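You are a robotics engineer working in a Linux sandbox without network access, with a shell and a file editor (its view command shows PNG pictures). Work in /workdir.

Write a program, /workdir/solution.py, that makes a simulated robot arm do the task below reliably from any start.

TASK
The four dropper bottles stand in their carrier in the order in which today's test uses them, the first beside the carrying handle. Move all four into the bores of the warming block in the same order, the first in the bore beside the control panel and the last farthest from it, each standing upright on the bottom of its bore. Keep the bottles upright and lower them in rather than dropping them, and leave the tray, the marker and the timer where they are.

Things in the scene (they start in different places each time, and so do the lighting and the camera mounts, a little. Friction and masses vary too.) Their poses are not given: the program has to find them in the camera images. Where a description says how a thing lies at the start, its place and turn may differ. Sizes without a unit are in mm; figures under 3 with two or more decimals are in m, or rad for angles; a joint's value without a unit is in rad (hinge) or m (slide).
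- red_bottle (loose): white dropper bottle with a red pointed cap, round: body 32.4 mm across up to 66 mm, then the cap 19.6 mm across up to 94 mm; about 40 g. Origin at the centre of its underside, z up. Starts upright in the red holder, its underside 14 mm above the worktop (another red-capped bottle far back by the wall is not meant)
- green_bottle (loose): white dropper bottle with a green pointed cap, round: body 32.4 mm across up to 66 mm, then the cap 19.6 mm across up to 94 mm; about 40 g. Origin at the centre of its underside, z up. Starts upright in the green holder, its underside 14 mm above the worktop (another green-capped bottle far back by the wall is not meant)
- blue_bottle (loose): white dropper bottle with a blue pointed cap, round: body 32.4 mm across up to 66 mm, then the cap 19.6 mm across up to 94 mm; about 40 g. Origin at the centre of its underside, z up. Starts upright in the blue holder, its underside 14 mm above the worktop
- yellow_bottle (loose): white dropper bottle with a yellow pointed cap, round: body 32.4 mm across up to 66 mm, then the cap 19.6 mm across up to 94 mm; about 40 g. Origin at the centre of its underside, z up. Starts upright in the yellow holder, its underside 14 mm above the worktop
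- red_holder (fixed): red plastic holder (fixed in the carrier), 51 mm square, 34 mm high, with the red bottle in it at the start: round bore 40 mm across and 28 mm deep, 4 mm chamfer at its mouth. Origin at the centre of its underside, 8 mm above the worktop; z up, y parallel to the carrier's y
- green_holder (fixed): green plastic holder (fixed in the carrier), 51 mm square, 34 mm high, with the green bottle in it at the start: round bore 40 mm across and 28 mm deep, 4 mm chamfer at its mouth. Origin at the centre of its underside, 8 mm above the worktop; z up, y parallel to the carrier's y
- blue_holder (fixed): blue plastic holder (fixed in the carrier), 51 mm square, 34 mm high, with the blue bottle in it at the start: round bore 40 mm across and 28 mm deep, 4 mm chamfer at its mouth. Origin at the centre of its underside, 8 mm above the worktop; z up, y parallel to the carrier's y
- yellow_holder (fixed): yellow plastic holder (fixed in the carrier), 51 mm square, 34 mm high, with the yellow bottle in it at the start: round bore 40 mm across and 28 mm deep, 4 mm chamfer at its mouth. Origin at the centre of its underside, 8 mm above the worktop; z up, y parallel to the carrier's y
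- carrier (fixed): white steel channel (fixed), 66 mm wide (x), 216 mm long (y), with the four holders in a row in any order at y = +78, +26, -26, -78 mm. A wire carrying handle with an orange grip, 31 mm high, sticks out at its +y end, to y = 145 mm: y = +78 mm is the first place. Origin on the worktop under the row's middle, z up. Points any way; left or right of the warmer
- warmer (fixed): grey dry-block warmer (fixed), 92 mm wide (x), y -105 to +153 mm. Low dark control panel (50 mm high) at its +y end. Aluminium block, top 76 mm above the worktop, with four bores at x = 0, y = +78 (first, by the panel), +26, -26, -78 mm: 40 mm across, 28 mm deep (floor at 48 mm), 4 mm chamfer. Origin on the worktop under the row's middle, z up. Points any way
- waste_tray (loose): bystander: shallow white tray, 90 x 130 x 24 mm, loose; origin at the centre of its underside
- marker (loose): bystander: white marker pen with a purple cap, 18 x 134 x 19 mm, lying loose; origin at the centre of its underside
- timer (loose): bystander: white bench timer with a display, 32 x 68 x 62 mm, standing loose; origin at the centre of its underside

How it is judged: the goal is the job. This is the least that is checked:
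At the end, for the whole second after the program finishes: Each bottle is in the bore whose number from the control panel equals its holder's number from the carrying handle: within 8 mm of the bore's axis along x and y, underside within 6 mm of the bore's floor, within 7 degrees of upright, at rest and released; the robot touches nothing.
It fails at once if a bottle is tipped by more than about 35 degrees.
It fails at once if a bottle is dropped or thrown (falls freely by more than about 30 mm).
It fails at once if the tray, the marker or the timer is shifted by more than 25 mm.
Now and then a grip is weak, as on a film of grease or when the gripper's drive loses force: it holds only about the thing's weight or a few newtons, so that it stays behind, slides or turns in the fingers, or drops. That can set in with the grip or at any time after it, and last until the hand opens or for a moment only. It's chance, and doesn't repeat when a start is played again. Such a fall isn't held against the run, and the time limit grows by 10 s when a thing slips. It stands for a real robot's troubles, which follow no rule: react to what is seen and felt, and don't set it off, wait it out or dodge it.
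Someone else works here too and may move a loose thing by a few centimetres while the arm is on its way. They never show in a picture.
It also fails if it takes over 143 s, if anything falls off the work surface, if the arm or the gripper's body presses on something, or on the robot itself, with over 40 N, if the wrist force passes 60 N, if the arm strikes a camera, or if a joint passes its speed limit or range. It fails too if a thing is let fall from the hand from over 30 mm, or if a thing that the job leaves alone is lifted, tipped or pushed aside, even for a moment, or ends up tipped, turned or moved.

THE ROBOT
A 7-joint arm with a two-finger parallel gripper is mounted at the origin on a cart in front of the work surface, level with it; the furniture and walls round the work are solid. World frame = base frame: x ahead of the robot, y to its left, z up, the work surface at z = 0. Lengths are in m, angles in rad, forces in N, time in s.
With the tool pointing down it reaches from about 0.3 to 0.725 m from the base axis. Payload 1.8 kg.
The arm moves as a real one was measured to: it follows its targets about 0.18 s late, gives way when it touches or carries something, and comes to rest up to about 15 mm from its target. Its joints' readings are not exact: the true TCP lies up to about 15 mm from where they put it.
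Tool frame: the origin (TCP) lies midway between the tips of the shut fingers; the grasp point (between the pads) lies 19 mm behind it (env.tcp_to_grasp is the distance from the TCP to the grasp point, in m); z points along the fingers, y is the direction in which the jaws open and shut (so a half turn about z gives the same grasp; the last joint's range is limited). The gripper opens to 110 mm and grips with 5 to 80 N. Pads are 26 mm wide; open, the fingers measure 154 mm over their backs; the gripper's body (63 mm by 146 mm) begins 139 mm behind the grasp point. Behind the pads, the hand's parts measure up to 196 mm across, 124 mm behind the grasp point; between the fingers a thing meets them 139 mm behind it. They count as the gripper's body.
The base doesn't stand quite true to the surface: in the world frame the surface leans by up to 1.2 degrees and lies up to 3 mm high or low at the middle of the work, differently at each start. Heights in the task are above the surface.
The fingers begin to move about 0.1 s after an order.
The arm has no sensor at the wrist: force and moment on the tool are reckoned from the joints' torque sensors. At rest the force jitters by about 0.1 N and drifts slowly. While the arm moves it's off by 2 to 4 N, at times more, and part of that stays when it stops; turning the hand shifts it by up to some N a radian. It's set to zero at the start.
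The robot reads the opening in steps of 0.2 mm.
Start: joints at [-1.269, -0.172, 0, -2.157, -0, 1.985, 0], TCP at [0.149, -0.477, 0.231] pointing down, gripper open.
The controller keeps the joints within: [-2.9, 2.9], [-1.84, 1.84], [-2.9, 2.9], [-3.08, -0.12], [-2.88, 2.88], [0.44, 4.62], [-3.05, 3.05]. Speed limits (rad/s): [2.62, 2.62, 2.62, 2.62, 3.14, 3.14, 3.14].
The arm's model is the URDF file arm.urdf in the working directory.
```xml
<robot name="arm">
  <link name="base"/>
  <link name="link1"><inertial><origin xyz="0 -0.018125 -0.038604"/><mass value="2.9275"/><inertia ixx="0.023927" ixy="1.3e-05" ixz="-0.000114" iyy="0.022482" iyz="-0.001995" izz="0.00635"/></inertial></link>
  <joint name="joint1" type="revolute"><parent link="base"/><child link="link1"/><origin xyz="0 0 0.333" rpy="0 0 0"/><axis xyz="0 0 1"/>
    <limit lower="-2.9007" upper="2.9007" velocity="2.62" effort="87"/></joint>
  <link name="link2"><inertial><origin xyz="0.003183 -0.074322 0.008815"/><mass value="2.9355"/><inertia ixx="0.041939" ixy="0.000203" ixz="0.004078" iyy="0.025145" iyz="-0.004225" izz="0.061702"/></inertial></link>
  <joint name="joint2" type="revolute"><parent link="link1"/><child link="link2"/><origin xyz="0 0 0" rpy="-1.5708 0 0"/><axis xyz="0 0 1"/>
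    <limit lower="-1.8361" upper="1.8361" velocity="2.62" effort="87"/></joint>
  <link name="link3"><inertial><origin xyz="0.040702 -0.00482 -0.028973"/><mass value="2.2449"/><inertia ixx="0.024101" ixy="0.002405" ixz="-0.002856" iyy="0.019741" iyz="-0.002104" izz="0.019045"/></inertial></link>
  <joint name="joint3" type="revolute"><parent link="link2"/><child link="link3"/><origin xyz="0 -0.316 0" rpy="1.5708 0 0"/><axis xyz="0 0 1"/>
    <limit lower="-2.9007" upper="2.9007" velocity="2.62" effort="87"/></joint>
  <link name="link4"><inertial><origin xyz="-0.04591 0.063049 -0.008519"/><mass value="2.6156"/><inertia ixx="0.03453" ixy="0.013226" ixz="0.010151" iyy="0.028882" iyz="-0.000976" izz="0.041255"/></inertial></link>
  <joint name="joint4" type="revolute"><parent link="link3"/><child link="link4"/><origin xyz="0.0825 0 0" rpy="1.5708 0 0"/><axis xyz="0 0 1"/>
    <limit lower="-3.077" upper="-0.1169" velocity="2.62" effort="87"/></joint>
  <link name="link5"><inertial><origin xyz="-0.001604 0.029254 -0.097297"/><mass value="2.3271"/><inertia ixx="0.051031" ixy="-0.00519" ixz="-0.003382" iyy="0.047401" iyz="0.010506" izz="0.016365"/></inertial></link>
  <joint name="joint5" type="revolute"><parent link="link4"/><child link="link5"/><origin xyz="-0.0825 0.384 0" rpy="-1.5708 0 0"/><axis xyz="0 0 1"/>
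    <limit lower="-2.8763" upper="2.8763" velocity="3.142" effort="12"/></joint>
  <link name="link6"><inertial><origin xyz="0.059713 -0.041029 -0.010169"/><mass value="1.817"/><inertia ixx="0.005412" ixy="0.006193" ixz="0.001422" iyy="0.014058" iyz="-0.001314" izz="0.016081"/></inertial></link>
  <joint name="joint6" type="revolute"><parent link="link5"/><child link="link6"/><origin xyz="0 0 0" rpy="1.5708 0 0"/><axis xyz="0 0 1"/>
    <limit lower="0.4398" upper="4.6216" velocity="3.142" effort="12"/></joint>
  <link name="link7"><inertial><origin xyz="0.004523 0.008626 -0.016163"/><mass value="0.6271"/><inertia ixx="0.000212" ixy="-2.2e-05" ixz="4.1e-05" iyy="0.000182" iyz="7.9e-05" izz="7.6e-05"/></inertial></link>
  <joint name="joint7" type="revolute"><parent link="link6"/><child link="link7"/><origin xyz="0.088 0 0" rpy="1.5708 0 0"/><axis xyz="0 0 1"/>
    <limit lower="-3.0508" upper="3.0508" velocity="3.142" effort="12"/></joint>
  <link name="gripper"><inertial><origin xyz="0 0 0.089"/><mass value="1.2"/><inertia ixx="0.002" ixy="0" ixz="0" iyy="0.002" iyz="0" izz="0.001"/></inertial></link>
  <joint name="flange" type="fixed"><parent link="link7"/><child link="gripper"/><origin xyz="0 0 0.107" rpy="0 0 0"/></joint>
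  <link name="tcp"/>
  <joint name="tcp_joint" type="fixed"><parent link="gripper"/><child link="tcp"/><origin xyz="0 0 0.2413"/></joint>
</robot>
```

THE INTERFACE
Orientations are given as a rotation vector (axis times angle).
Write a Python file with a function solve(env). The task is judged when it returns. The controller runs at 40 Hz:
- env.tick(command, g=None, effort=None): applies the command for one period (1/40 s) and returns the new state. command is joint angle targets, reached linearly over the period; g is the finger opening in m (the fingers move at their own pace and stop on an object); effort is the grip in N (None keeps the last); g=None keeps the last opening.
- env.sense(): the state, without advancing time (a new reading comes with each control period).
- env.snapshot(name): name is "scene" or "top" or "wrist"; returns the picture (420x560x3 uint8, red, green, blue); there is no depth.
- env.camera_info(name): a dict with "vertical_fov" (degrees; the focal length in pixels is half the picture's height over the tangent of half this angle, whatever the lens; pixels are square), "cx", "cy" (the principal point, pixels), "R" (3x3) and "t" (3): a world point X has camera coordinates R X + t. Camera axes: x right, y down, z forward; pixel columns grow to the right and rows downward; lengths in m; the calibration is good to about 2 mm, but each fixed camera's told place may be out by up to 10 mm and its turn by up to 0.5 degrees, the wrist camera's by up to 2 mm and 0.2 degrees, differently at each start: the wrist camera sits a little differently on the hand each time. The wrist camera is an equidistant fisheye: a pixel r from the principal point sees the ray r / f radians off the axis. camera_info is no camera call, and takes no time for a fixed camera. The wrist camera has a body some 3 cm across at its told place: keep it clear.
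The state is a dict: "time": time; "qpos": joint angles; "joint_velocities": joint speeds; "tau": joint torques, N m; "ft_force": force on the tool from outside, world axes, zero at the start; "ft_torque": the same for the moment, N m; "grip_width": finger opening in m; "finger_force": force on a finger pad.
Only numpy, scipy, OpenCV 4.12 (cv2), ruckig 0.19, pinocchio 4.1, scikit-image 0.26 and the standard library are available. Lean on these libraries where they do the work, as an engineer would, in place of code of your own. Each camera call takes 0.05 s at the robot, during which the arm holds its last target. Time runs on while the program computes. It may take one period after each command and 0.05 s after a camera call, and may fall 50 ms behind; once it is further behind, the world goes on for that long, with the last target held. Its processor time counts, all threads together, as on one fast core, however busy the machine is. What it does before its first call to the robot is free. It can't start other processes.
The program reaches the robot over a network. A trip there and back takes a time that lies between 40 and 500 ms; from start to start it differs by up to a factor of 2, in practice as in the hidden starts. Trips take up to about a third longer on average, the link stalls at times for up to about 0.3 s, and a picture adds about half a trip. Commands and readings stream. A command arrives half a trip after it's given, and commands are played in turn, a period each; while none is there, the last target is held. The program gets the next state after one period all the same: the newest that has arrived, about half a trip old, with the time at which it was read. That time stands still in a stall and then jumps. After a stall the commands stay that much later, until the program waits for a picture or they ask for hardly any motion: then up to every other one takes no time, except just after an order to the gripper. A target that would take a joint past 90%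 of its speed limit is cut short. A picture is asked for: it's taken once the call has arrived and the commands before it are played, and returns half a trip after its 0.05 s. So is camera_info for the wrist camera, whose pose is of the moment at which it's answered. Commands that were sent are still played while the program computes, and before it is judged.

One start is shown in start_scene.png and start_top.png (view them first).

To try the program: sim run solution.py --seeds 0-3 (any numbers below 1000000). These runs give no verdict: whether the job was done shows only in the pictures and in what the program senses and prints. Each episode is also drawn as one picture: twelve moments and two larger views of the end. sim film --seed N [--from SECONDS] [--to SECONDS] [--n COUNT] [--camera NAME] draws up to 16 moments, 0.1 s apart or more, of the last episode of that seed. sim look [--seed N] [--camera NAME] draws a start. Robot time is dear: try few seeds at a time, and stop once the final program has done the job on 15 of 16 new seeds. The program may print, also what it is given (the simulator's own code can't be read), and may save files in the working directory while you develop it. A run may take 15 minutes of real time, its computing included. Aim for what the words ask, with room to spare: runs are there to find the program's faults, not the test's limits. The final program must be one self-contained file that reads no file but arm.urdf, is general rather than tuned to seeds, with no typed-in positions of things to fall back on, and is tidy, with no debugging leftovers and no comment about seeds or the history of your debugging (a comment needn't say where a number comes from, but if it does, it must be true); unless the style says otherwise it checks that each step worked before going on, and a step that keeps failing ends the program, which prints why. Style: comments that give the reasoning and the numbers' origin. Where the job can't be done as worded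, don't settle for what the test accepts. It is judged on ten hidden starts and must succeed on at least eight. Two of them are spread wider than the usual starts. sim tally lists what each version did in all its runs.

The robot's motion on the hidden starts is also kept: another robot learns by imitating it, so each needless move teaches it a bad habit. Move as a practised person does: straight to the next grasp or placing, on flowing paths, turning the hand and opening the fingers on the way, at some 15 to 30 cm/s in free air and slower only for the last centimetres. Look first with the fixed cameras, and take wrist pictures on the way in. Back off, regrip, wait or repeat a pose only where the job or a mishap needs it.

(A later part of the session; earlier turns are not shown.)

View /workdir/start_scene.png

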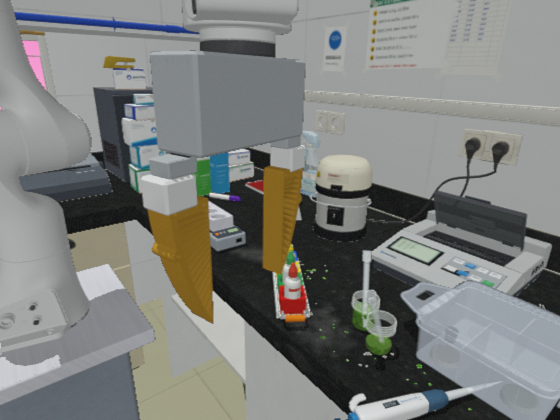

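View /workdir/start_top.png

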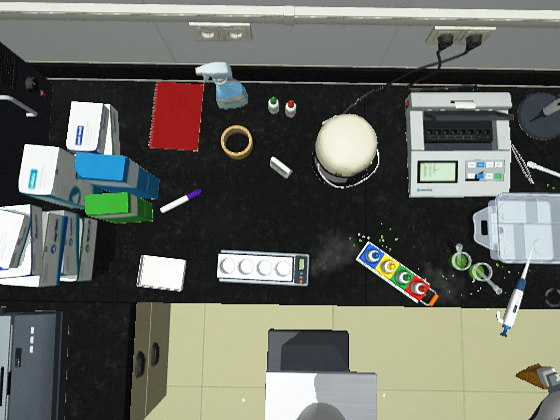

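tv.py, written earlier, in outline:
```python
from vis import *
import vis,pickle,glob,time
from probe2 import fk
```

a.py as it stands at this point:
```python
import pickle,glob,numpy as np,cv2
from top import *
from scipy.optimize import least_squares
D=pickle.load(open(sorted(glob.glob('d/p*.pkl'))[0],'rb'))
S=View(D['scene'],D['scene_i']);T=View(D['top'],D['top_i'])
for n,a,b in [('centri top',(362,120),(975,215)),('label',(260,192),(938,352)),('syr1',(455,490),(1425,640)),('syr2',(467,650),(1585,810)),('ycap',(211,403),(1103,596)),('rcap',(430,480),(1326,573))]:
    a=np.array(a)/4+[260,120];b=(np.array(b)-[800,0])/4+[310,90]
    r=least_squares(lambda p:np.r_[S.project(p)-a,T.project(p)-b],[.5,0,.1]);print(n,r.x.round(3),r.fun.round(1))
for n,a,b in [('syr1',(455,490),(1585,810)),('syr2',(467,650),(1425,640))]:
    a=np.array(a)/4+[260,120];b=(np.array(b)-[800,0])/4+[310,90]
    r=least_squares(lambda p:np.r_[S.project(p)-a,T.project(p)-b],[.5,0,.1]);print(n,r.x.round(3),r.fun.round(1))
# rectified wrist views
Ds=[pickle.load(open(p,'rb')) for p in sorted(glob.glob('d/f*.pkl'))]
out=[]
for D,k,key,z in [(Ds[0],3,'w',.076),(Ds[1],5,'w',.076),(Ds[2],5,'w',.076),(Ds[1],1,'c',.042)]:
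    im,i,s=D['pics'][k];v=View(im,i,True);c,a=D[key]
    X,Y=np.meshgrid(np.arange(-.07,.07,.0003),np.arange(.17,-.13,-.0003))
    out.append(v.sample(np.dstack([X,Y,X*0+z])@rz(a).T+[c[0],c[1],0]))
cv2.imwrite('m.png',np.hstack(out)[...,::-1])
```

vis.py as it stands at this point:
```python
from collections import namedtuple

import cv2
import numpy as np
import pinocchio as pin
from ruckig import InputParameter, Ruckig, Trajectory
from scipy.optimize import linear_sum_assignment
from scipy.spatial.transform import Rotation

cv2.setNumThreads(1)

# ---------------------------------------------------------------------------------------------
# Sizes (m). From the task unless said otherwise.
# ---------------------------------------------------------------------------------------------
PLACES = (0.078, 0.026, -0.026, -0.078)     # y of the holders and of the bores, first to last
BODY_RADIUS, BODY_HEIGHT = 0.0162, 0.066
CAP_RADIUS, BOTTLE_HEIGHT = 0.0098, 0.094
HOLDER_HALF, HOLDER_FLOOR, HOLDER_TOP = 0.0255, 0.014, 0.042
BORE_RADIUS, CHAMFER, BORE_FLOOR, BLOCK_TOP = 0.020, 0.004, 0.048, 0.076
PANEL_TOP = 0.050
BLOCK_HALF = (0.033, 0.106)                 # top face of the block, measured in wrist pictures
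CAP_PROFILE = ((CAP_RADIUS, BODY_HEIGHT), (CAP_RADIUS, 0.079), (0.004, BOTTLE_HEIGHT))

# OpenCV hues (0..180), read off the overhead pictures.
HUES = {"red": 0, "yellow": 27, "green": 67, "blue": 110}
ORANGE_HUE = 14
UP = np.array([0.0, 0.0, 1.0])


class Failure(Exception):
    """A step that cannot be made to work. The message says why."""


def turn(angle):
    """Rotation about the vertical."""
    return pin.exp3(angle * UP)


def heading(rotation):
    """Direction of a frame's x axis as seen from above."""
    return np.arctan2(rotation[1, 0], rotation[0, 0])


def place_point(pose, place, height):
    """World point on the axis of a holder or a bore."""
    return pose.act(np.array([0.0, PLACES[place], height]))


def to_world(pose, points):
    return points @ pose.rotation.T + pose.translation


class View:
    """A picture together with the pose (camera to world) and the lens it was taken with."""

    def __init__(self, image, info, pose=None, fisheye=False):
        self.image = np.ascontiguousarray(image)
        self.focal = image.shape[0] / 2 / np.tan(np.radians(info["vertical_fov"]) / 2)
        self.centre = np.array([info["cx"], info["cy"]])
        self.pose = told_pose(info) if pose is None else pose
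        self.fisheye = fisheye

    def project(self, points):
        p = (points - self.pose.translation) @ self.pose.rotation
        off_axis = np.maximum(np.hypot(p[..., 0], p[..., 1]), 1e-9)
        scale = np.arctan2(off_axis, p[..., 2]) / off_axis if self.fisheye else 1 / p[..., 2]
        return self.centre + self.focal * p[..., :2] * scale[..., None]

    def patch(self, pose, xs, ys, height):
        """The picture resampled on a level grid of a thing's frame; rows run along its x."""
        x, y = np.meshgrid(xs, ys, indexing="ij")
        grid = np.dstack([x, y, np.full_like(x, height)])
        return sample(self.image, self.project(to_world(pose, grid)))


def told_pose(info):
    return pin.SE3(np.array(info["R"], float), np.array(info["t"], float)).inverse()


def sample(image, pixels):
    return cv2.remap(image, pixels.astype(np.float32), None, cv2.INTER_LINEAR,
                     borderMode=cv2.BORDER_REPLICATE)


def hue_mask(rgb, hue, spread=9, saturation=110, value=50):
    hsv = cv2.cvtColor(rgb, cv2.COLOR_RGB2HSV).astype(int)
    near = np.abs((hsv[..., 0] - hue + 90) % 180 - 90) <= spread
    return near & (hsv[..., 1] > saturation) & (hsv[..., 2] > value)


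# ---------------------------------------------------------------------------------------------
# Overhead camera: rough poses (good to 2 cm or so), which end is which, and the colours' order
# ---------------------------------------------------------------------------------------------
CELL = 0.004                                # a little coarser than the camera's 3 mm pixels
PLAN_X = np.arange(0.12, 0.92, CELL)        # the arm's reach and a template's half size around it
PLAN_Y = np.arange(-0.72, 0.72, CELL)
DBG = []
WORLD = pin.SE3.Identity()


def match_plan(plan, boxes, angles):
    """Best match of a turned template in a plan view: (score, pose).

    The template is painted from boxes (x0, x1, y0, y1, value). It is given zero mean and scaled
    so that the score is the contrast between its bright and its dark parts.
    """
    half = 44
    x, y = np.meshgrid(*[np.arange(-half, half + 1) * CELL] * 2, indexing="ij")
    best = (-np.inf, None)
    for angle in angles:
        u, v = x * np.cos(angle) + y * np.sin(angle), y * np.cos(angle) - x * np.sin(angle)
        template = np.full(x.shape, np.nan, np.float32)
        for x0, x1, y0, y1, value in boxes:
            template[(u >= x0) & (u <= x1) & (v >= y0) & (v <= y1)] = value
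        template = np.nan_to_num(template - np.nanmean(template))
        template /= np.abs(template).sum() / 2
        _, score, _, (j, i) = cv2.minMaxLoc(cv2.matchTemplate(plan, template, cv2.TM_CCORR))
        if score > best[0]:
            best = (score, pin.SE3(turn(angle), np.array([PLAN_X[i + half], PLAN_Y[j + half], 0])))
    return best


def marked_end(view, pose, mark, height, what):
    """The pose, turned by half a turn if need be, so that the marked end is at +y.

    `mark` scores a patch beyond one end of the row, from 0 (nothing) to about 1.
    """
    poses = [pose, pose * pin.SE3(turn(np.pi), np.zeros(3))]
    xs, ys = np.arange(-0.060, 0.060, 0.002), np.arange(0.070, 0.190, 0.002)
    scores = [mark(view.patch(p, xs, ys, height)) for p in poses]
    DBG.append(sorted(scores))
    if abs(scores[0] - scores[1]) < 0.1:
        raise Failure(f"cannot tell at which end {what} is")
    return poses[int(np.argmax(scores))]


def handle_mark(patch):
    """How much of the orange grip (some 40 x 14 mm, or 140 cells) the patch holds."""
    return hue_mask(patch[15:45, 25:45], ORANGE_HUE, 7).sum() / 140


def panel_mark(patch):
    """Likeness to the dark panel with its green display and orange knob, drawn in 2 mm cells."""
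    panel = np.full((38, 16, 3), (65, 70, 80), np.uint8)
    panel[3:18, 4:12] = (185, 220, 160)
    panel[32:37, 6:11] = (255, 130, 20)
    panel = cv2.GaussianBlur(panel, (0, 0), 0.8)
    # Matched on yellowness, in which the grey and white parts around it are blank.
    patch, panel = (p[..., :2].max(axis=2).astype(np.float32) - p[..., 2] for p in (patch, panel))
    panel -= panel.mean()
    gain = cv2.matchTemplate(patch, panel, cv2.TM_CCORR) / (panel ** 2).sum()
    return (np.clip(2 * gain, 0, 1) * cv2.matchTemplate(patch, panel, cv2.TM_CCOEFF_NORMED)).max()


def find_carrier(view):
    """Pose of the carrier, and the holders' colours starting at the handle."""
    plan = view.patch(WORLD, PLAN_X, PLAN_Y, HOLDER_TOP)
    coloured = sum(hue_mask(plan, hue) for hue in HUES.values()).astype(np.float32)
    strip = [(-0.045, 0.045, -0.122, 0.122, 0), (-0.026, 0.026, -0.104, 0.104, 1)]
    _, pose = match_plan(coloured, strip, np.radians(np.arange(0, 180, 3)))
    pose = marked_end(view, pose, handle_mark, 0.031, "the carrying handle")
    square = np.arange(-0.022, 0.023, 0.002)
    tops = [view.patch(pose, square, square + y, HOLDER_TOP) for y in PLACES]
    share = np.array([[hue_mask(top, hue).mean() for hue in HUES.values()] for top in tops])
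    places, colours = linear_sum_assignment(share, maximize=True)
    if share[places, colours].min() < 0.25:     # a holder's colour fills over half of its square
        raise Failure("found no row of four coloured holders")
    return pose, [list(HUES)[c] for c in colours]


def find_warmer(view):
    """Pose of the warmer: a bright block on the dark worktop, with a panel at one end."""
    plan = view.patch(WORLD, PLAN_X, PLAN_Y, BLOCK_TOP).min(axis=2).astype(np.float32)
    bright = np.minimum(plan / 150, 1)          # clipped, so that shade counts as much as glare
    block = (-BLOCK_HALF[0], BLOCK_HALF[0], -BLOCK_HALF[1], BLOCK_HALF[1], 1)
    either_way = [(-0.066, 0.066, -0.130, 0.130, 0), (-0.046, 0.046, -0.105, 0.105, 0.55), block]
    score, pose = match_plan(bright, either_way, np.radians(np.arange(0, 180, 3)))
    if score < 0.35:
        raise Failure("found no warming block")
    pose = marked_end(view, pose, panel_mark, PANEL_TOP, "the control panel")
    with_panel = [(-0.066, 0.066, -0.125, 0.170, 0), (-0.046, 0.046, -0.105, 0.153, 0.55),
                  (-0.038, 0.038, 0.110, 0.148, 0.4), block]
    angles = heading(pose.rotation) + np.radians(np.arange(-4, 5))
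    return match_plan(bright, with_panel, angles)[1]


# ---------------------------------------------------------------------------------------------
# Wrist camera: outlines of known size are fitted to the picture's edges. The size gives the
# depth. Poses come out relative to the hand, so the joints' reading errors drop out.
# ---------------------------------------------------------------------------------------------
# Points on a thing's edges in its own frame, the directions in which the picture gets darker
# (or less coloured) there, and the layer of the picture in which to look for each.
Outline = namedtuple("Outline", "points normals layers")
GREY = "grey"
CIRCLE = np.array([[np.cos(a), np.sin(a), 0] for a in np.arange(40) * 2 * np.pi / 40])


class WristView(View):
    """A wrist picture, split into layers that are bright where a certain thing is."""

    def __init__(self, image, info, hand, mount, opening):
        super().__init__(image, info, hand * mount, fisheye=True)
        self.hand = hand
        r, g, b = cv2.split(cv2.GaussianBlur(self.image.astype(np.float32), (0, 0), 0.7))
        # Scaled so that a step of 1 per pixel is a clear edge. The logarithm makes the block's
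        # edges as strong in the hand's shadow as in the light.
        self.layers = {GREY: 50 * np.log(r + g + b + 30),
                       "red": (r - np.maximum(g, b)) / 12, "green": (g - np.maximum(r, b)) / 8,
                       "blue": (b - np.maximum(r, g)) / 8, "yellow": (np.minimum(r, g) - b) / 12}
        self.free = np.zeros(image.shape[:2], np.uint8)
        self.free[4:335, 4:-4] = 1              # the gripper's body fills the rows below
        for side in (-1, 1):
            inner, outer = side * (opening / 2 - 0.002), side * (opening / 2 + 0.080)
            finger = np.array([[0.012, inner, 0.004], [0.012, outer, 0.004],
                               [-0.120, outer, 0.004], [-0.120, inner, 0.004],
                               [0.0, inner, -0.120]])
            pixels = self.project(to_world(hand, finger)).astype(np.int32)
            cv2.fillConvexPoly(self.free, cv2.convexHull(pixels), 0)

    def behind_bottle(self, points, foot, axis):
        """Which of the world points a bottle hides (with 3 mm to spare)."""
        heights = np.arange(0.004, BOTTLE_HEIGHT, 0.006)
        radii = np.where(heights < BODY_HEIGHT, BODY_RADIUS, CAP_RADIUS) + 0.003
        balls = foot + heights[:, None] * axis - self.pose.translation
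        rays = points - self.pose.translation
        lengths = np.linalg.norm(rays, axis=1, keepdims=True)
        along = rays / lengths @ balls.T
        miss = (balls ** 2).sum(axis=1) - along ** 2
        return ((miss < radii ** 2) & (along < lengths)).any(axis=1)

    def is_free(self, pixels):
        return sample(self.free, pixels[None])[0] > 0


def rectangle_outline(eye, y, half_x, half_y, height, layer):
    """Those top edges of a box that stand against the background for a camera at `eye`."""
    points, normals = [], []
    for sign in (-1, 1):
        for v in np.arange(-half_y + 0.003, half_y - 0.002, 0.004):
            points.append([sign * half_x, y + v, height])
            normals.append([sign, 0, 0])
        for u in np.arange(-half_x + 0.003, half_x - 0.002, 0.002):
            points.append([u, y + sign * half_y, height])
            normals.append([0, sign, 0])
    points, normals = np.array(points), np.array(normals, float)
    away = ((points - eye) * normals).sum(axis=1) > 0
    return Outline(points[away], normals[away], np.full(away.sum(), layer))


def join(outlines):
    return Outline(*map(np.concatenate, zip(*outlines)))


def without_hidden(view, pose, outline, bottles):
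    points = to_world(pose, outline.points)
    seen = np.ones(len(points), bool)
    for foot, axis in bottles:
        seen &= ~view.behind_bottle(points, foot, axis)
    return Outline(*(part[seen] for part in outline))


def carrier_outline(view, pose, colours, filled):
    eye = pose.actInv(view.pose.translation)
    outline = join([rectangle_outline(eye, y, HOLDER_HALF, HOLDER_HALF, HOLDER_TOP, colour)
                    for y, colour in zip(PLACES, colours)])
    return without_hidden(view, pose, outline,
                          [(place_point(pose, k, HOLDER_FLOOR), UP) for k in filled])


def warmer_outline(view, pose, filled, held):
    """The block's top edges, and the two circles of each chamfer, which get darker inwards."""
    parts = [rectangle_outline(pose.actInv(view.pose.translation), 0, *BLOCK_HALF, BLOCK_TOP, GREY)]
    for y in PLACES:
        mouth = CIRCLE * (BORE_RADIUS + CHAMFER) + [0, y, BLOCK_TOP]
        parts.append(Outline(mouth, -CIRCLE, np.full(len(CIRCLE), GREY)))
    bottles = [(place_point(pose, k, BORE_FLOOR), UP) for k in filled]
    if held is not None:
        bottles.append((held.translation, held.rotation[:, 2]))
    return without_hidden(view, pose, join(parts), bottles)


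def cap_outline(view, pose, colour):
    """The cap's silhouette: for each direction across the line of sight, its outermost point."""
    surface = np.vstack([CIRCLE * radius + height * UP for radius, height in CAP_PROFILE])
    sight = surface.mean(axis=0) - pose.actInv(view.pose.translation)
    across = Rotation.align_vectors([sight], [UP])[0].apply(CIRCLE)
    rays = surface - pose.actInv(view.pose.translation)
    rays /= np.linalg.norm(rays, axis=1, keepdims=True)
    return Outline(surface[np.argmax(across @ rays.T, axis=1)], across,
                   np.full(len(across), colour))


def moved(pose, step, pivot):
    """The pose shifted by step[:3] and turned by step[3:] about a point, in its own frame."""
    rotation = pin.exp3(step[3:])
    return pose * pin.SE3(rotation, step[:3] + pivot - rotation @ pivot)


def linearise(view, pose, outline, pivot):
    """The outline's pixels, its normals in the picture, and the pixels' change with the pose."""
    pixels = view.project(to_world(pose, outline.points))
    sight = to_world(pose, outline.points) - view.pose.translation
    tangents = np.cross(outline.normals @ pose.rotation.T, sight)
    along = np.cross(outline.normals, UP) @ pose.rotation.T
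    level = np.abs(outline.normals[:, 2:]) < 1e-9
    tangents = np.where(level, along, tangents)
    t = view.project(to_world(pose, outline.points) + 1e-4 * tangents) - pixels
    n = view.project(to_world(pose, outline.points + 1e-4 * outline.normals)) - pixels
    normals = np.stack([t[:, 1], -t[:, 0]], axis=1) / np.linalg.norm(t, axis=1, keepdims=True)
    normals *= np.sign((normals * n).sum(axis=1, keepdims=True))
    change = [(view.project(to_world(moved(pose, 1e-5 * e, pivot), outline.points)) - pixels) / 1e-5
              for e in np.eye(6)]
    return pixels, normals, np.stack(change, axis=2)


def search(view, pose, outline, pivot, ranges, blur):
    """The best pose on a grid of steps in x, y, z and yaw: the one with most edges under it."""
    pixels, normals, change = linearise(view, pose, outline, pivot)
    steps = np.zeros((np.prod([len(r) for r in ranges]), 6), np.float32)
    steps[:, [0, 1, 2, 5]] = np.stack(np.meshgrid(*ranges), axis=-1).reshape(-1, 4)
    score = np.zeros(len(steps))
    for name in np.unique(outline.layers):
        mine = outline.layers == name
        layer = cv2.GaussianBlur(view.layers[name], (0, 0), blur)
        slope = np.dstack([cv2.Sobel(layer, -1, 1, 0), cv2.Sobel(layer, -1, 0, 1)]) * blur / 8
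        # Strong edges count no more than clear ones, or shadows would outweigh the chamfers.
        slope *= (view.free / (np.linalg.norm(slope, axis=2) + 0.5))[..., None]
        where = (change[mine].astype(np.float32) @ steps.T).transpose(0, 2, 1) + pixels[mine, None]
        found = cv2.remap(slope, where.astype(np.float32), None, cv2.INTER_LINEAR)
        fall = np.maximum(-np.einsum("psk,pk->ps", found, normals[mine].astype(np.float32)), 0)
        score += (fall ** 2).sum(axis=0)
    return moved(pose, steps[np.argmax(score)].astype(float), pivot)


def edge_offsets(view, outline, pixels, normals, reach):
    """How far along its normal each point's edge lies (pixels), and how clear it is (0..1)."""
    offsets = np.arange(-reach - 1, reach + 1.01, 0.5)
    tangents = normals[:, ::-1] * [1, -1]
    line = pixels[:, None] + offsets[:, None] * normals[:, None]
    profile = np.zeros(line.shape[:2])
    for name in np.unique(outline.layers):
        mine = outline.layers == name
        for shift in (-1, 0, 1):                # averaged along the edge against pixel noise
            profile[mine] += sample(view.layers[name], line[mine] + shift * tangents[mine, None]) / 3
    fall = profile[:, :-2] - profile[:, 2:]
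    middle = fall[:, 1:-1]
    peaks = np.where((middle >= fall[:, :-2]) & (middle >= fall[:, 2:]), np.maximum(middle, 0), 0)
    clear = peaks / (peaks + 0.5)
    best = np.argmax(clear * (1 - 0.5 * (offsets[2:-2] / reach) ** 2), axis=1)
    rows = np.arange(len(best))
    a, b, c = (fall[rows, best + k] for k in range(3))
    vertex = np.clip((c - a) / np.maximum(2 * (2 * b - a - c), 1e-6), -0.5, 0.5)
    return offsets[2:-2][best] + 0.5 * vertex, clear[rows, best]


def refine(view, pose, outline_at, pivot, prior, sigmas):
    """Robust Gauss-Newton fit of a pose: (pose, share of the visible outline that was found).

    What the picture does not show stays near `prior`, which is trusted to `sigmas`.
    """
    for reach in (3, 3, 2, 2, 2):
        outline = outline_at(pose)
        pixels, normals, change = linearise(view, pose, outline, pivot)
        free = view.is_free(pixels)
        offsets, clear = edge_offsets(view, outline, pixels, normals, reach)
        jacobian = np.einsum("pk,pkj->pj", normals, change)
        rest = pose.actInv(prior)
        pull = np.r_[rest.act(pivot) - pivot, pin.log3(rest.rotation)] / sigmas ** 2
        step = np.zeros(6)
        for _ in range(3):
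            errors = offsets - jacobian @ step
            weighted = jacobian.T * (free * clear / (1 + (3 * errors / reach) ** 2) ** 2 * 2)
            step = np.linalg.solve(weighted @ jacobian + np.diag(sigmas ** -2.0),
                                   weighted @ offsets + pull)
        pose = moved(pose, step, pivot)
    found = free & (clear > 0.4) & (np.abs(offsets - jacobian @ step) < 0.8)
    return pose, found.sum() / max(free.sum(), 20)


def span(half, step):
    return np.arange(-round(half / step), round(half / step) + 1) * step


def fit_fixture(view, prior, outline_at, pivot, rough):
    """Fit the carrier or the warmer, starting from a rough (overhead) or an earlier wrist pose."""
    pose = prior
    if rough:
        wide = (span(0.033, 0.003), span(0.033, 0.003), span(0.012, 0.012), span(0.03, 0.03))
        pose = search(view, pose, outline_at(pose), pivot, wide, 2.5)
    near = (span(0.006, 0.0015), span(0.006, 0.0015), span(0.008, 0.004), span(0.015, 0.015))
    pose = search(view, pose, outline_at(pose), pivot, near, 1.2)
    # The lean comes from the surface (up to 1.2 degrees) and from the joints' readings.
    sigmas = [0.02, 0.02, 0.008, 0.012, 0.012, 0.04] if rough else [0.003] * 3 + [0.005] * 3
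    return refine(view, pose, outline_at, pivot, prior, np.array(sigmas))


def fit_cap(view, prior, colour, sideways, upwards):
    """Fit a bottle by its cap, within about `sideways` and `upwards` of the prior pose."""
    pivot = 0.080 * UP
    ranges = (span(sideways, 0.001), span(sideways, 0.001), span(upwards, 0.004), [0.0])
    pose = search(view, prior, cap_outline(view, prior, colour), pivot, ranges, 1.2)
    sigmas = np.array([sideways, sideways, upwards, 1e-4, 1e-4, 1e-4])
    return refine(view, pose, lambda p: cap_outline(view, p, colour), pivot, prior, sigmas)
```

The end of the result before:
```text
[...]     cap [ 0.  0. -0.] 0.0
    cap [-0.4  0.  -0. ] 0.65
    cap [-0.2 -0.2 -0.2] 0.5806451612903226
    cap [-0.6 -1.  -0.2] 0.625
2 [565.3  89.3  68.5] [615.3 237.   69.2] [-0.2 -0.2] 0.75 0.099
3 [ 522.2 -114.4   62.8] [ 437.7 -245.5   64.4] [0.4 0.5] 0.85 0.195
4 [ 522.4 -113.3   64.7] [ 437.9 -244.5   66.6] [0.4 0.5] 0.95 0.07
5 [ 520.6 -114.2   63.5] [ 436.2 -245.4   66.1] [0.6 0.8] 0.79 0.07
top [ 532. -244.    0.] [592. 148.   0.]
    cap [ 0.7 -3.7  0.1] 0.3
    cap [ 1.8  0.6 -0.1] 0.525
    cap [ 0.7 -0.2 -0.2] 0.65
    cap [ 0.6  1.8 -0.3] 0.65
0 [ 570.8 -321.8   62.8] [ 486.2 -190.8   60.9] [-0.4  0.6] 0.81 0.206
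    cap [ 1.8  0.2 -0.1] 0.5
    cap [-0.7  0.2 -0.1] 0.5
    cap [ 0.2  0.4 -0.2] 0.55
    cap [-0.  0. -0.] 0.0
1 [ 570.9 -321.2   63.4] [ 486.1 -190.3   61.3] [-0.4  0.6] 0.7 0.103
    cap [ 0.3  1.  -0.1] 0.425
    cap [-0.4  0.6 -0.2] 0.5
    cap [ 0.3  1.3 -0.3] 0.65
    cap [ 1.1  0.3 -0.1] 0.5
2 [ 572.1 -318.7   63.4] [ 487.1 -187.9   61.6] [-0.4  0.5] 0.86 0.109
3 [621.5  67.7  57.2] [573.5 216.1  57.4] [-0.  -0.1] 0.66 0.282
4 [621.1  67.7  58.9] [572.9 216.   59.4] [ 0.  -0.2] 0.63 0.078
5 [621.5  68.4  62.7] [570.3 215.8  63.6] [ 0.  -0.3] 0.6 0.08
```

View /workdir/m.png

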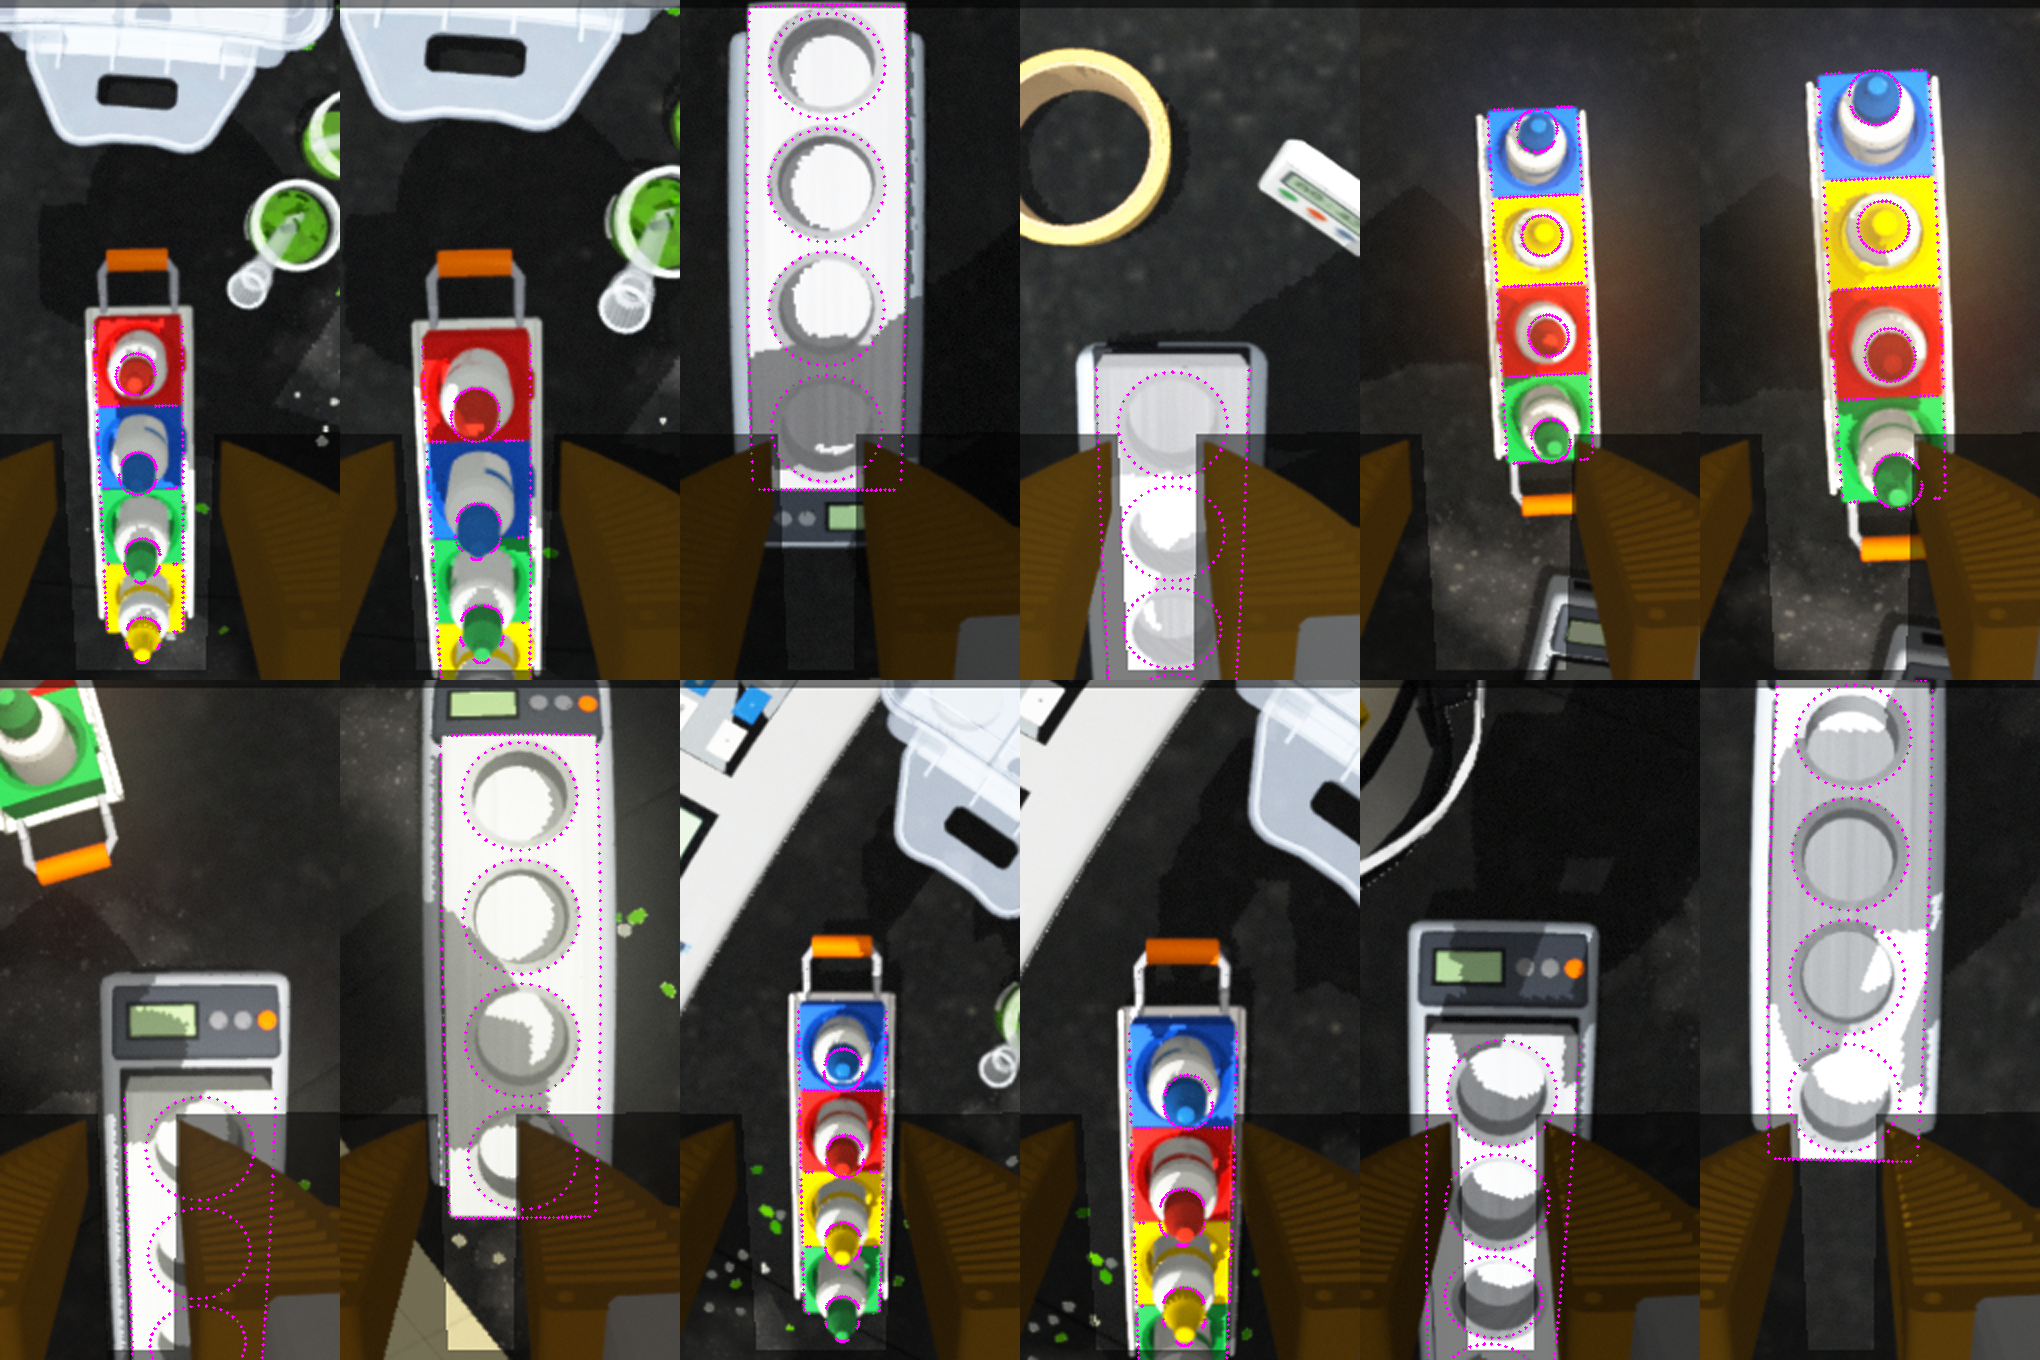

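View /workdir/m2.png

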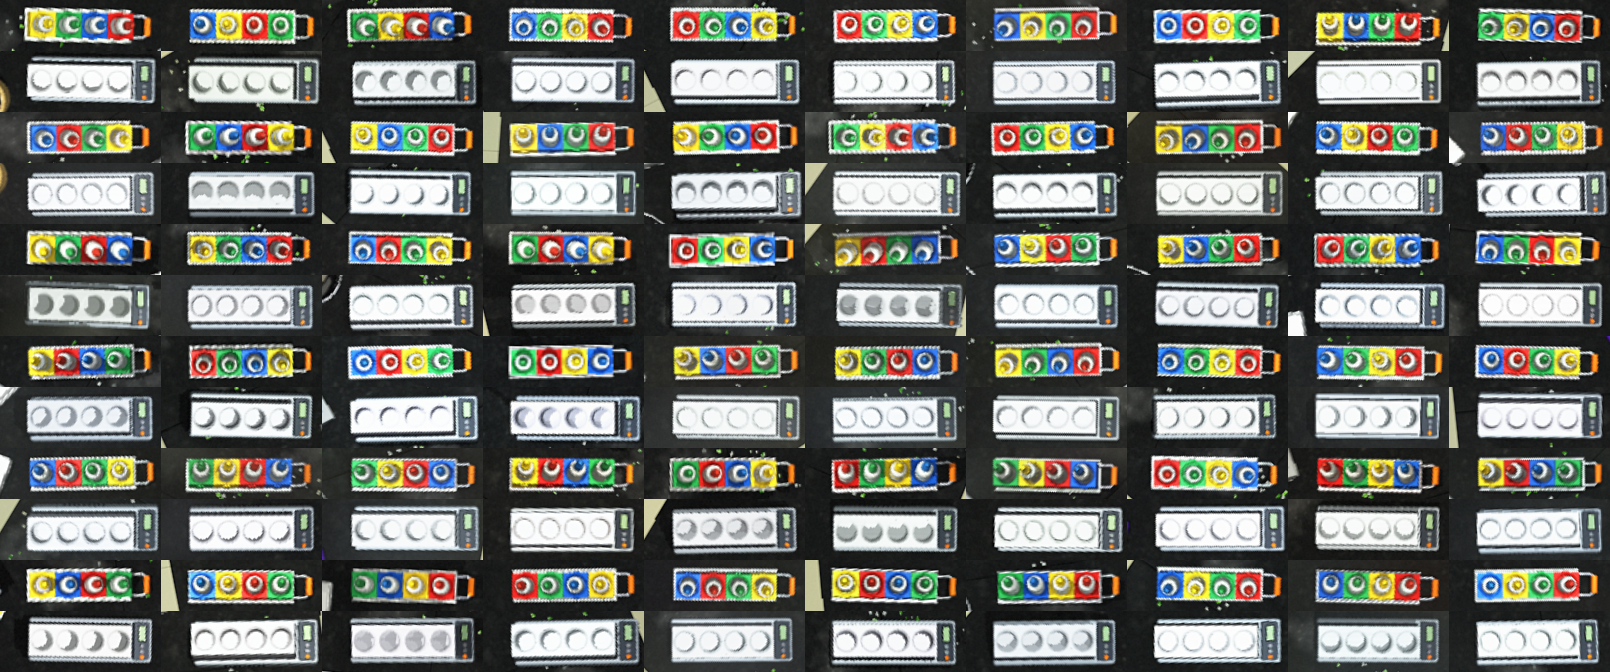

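```bash
cd /workdir; python - <<'E'
s=open('vis.py').read()
a=s.index('        r, g, b = cv2.split');b=s.index('        self.free = np.zeros')
s=s[:a]+'''        r, g, b = cv2.split(cv2.GaussianBlur(self.image.astype(np.float32), (5, 5), 0.7))
        self.layers = {GREY: r + g + b, "red": r - cv2.max(g, b), "green": g - cv2.max(r, b),
                       "blue": b - cv2.max(r, g), "yellow": cv2.min(r, g) - b}
        # Steps are measured against the brightness around them, so that an edge counts the same
        # in the hand's shadow as in the light. A step of 1 is a clear edge: 2 % in grey (the
        # chamfers are faint), more in colour.
        light = cv2.dilate(self.layers[GREY], np.ones((5, 5), np.uint8)) + 30
        self.unit = {GREY: light / 50}
        self.unit.update(dict.fromkeys(HUES, light / 60))
'''+s[b:]
s=s.replace('''* blur / 8
        # Strong edges count no more than clear ones, or shadows would outweigh the chamfers.
        slope *= (view.free / (np.linalg.norm(slope, axis=2) + 0.5))[..., None]
''','''XX''')
a=s.index('        layer = cv2.GaussianBlur(view.layers');b=s.index('    return moved(pose, steps[')
s=s[:a]+'''        where = (steps @ change[mine].astype(np.float32).transpose(0, 2, 1)
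                 + pixels[mine, None].astype(np.float32))
        box = np.s_[:, COLUMNS[0]:COLUMNS[1]]
        layer = cv2.GaussianBlur(view.layers[name][box], (0, 0), blur)
        dx, dy = (cv2.Sobel(layer, -1, i, 1 - i, scale=blur / 8) for i in (1, 0))
        # Strong edges count no more than clear ones, or shadows would outweigh the chamfers.
        gain = view.free[box] / (cv2.magnitude(dx, dy) + 0.5 * view.unit[name][box])
        where[..., 0] -= COLUMNS[0]
        slope = cv2.remap(cv2.merge([dx * gain, dy * gain]), where, None, cv2.INTER_LINEAR)
        rise = (slope @ normals[mine, :, None].astype(np.float32))[..., 0]
        score += (np.minimum(rise, 0) ** 2).sum(axis=0)
'''+s[b:]
s=s.replace('GREY = "grey"\n','GREY = "grey"\nCOLUMNS = (150, 410)                        # the row lies along the middle of the picture\n')
s=s.replace('''    fall = profile[:, :-2]''','''        profile[mine] /= sample(view.unit[name], pixels[mine, None])
    fall = profile[:, :-2]''')
s=s.replace('''    near = (span(0.006, 0.0015), span(0.006, 0.0015), span(0.008, 0.004), span(0.015, 0.015))
    pose = search(view, pose, outline_at(pose), pivot, near, 1.2)
''','''        close = (span(0.003, 0.0015), span(0.003, 0.0015), span(0.008, 0.004), span(0.015, 0.015))
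    else:
        close = (span(0.006, 0.0015), span(0.006, 0.0015), [0.0], [0.0])
    pose = search(view, pose, outline_at(pose), pivot, close, 1.2)
''')
open('vis.py','w').write(s)
E
cat > a.py <<'E'
from tv import *
out=[];caps=[]
for p in sorted(glob.glob('d/f*.pkl')):
    D=pickle.load(open(p,'rb'));v=View(D['top'],D['top_i']);c,col=find_carrier(v);w=find_warmer(v)
    for k,(im,i,s) in enumerate(D['pics'][:6]):
        p,R=fk(s['qpos']);H=pin.SE3(R,p);t=time.process_time();v=WristView(im,i,H,H.actInv(told_pose(i)),s['grip_width'])
        if k<3:
            f=lambda p:carrier_outline(v,p,col,range(4));c0=c;c,q=fit_fixture(v,c,f,np.array([0,0,.042]),k==0);P=c
            if k==0: w.translation+=c.translation-c0.translation
        else:
            f=lambda p:warmer_outline(v,p,[],None);w,q=fit_fixture(v,w,f,np.array([0,0,.076]),k==3);P=w
        t=time.process_time()-t
        o=f(P);px,n,_=linearise(v,P,o,np.zeros(3));off,cl=edge_offsets(v,o,px,n,2);ok=v.is_free(px)&(cl>.4)
        side=abs(o.normals[:,0])==1;end=abs(o.normals[:,1])==1
        if k>=3: side&=abs(o.points[:,0])>.03; end&=abs(o.points[:,1])>.104
        print(k,place_point(P,0,.06)*1e3,round(q,2),round(t,3),[np.median(off[ok&m]).round(2) for m in (side,end,~side&~end)])
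        if k==1:
            for j in (0,2):
                # side-on rectification through the bottle's axis plane
                F=pin.SE3(c.rotation,place_point(c,j,.014));u=v.project(F.act(np.array([0,0,.07]))).astype(int)
                caps.append(draw(v,[(F,cap_outline(v,F,col[j]))],8,(u[0]-20,u[0]+20,u[1]-25,u[1]+25)))
        if k>=3 and v.is_free(v.project(w.act(np.array([0,.13,.05])))[None])[0] and len(out)<4:
            im=v.patch(w,np.arange(-.055,.055,.0002),np.arange(.09,.165,.0002),.05).copy()
            im[25::50,::6]=(255,0,255);im[::6,0::50]=(255,0,255);out.append(im[...,::-1])
a=np.hstack(out);b=np.hstack(caps);a=np.pad(a,((0,0),(0,b.shape[1]-a.shape[1]),(0,0)))
cv2.imwrite('m.png',np.vstack([a,b]))
E
python a.py 2>/dev/null
```

View /workdir/m.png

```text
0 [ 561.9 -313.2   62.9] 0.79 0.111 [np.float64(0.15), np.float64(0.03), np.float64(nan)]
1 [ 561.5 -312.6   62.9] 0.68 0.054 [np.float64(0.1), np.float64(0.06), np.float64(nan)]
2 [ 563.7 -311.4   66. ] 0.81 0.052 [np.float64(-0.12), np.float64(-0.03), np.float64(nan)]
3 [545.9 247.2  66.5] 0.76 0.192 [np.float64(-0.5), np.float64(0.04), np.float64(0.01)]
4 [545.4 247.4  67.3] 0.58 0.045 [np.float64(-0.49), np.float64(0.03), np.float64(0.04)]
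5 [545.7 240.7  64.6] 0.31 0.043 [np.float64(0.7), np.float64(nan), np.float64(0.17)]
0 [565.1  87.7  69.5] 0.88 0.1 [np.float64(0.04), np.float64(0.02), np.float64(nan)]
1 [564.5  88.1  68.3] 0.86 0.042 [np.float64(-0.0), np.float64(0.05), np.float64(nan)]
2 [565.3  89.3  68.5] 0.75 0.038 [np.float64(0.24), np.float64(0.07), np.float64(nan)]
3 [ 521.7 -115.    55.6] 0.63 0.107 [np.float64(-0.02), np.float64(nan), np.float64(-0.03)]
4 [ 521.7 -114.4   57.1] 0.71 0.029 [np.float64(0.01), np.float64(nan), np.float64(-0.1)]
5 [ 521.6 -113.2   59.2] 0.65 0.033 [np.float64(0.01), np.float64(-0.06), np.float64(-0.22)]
0 [ 570.8 -321.8   62.7] 0.81 0.077 [np.float64(0.25), np.float64(0.03), np.float64(nan)]
1 [ 570.9 -321.2   63.3] 0.7 0.037 [np.float64(0.22), np.float64(0.01), np.float64(nan)]
2 [ 572.1 -318.7   63.4] 0.85 0.04 [np.float64(-0.07), np.float64(0.11), np.float64(nan)]
3 [621.5  67.7  57.5] 0.64 0.105 [np.float64(-0.19), np.float64(nan), np.float64(0.04)]
4 [621.   67.6  59.9] 0.67 0.035 [np.float64(-0.56), np.float64(nan), np.float64(0.02)]
5 [621.6  68.4  62.5] 0.63 0.036 [np.float64(-1.1), np.float64(-0.06), np.float64(0.01)]
```

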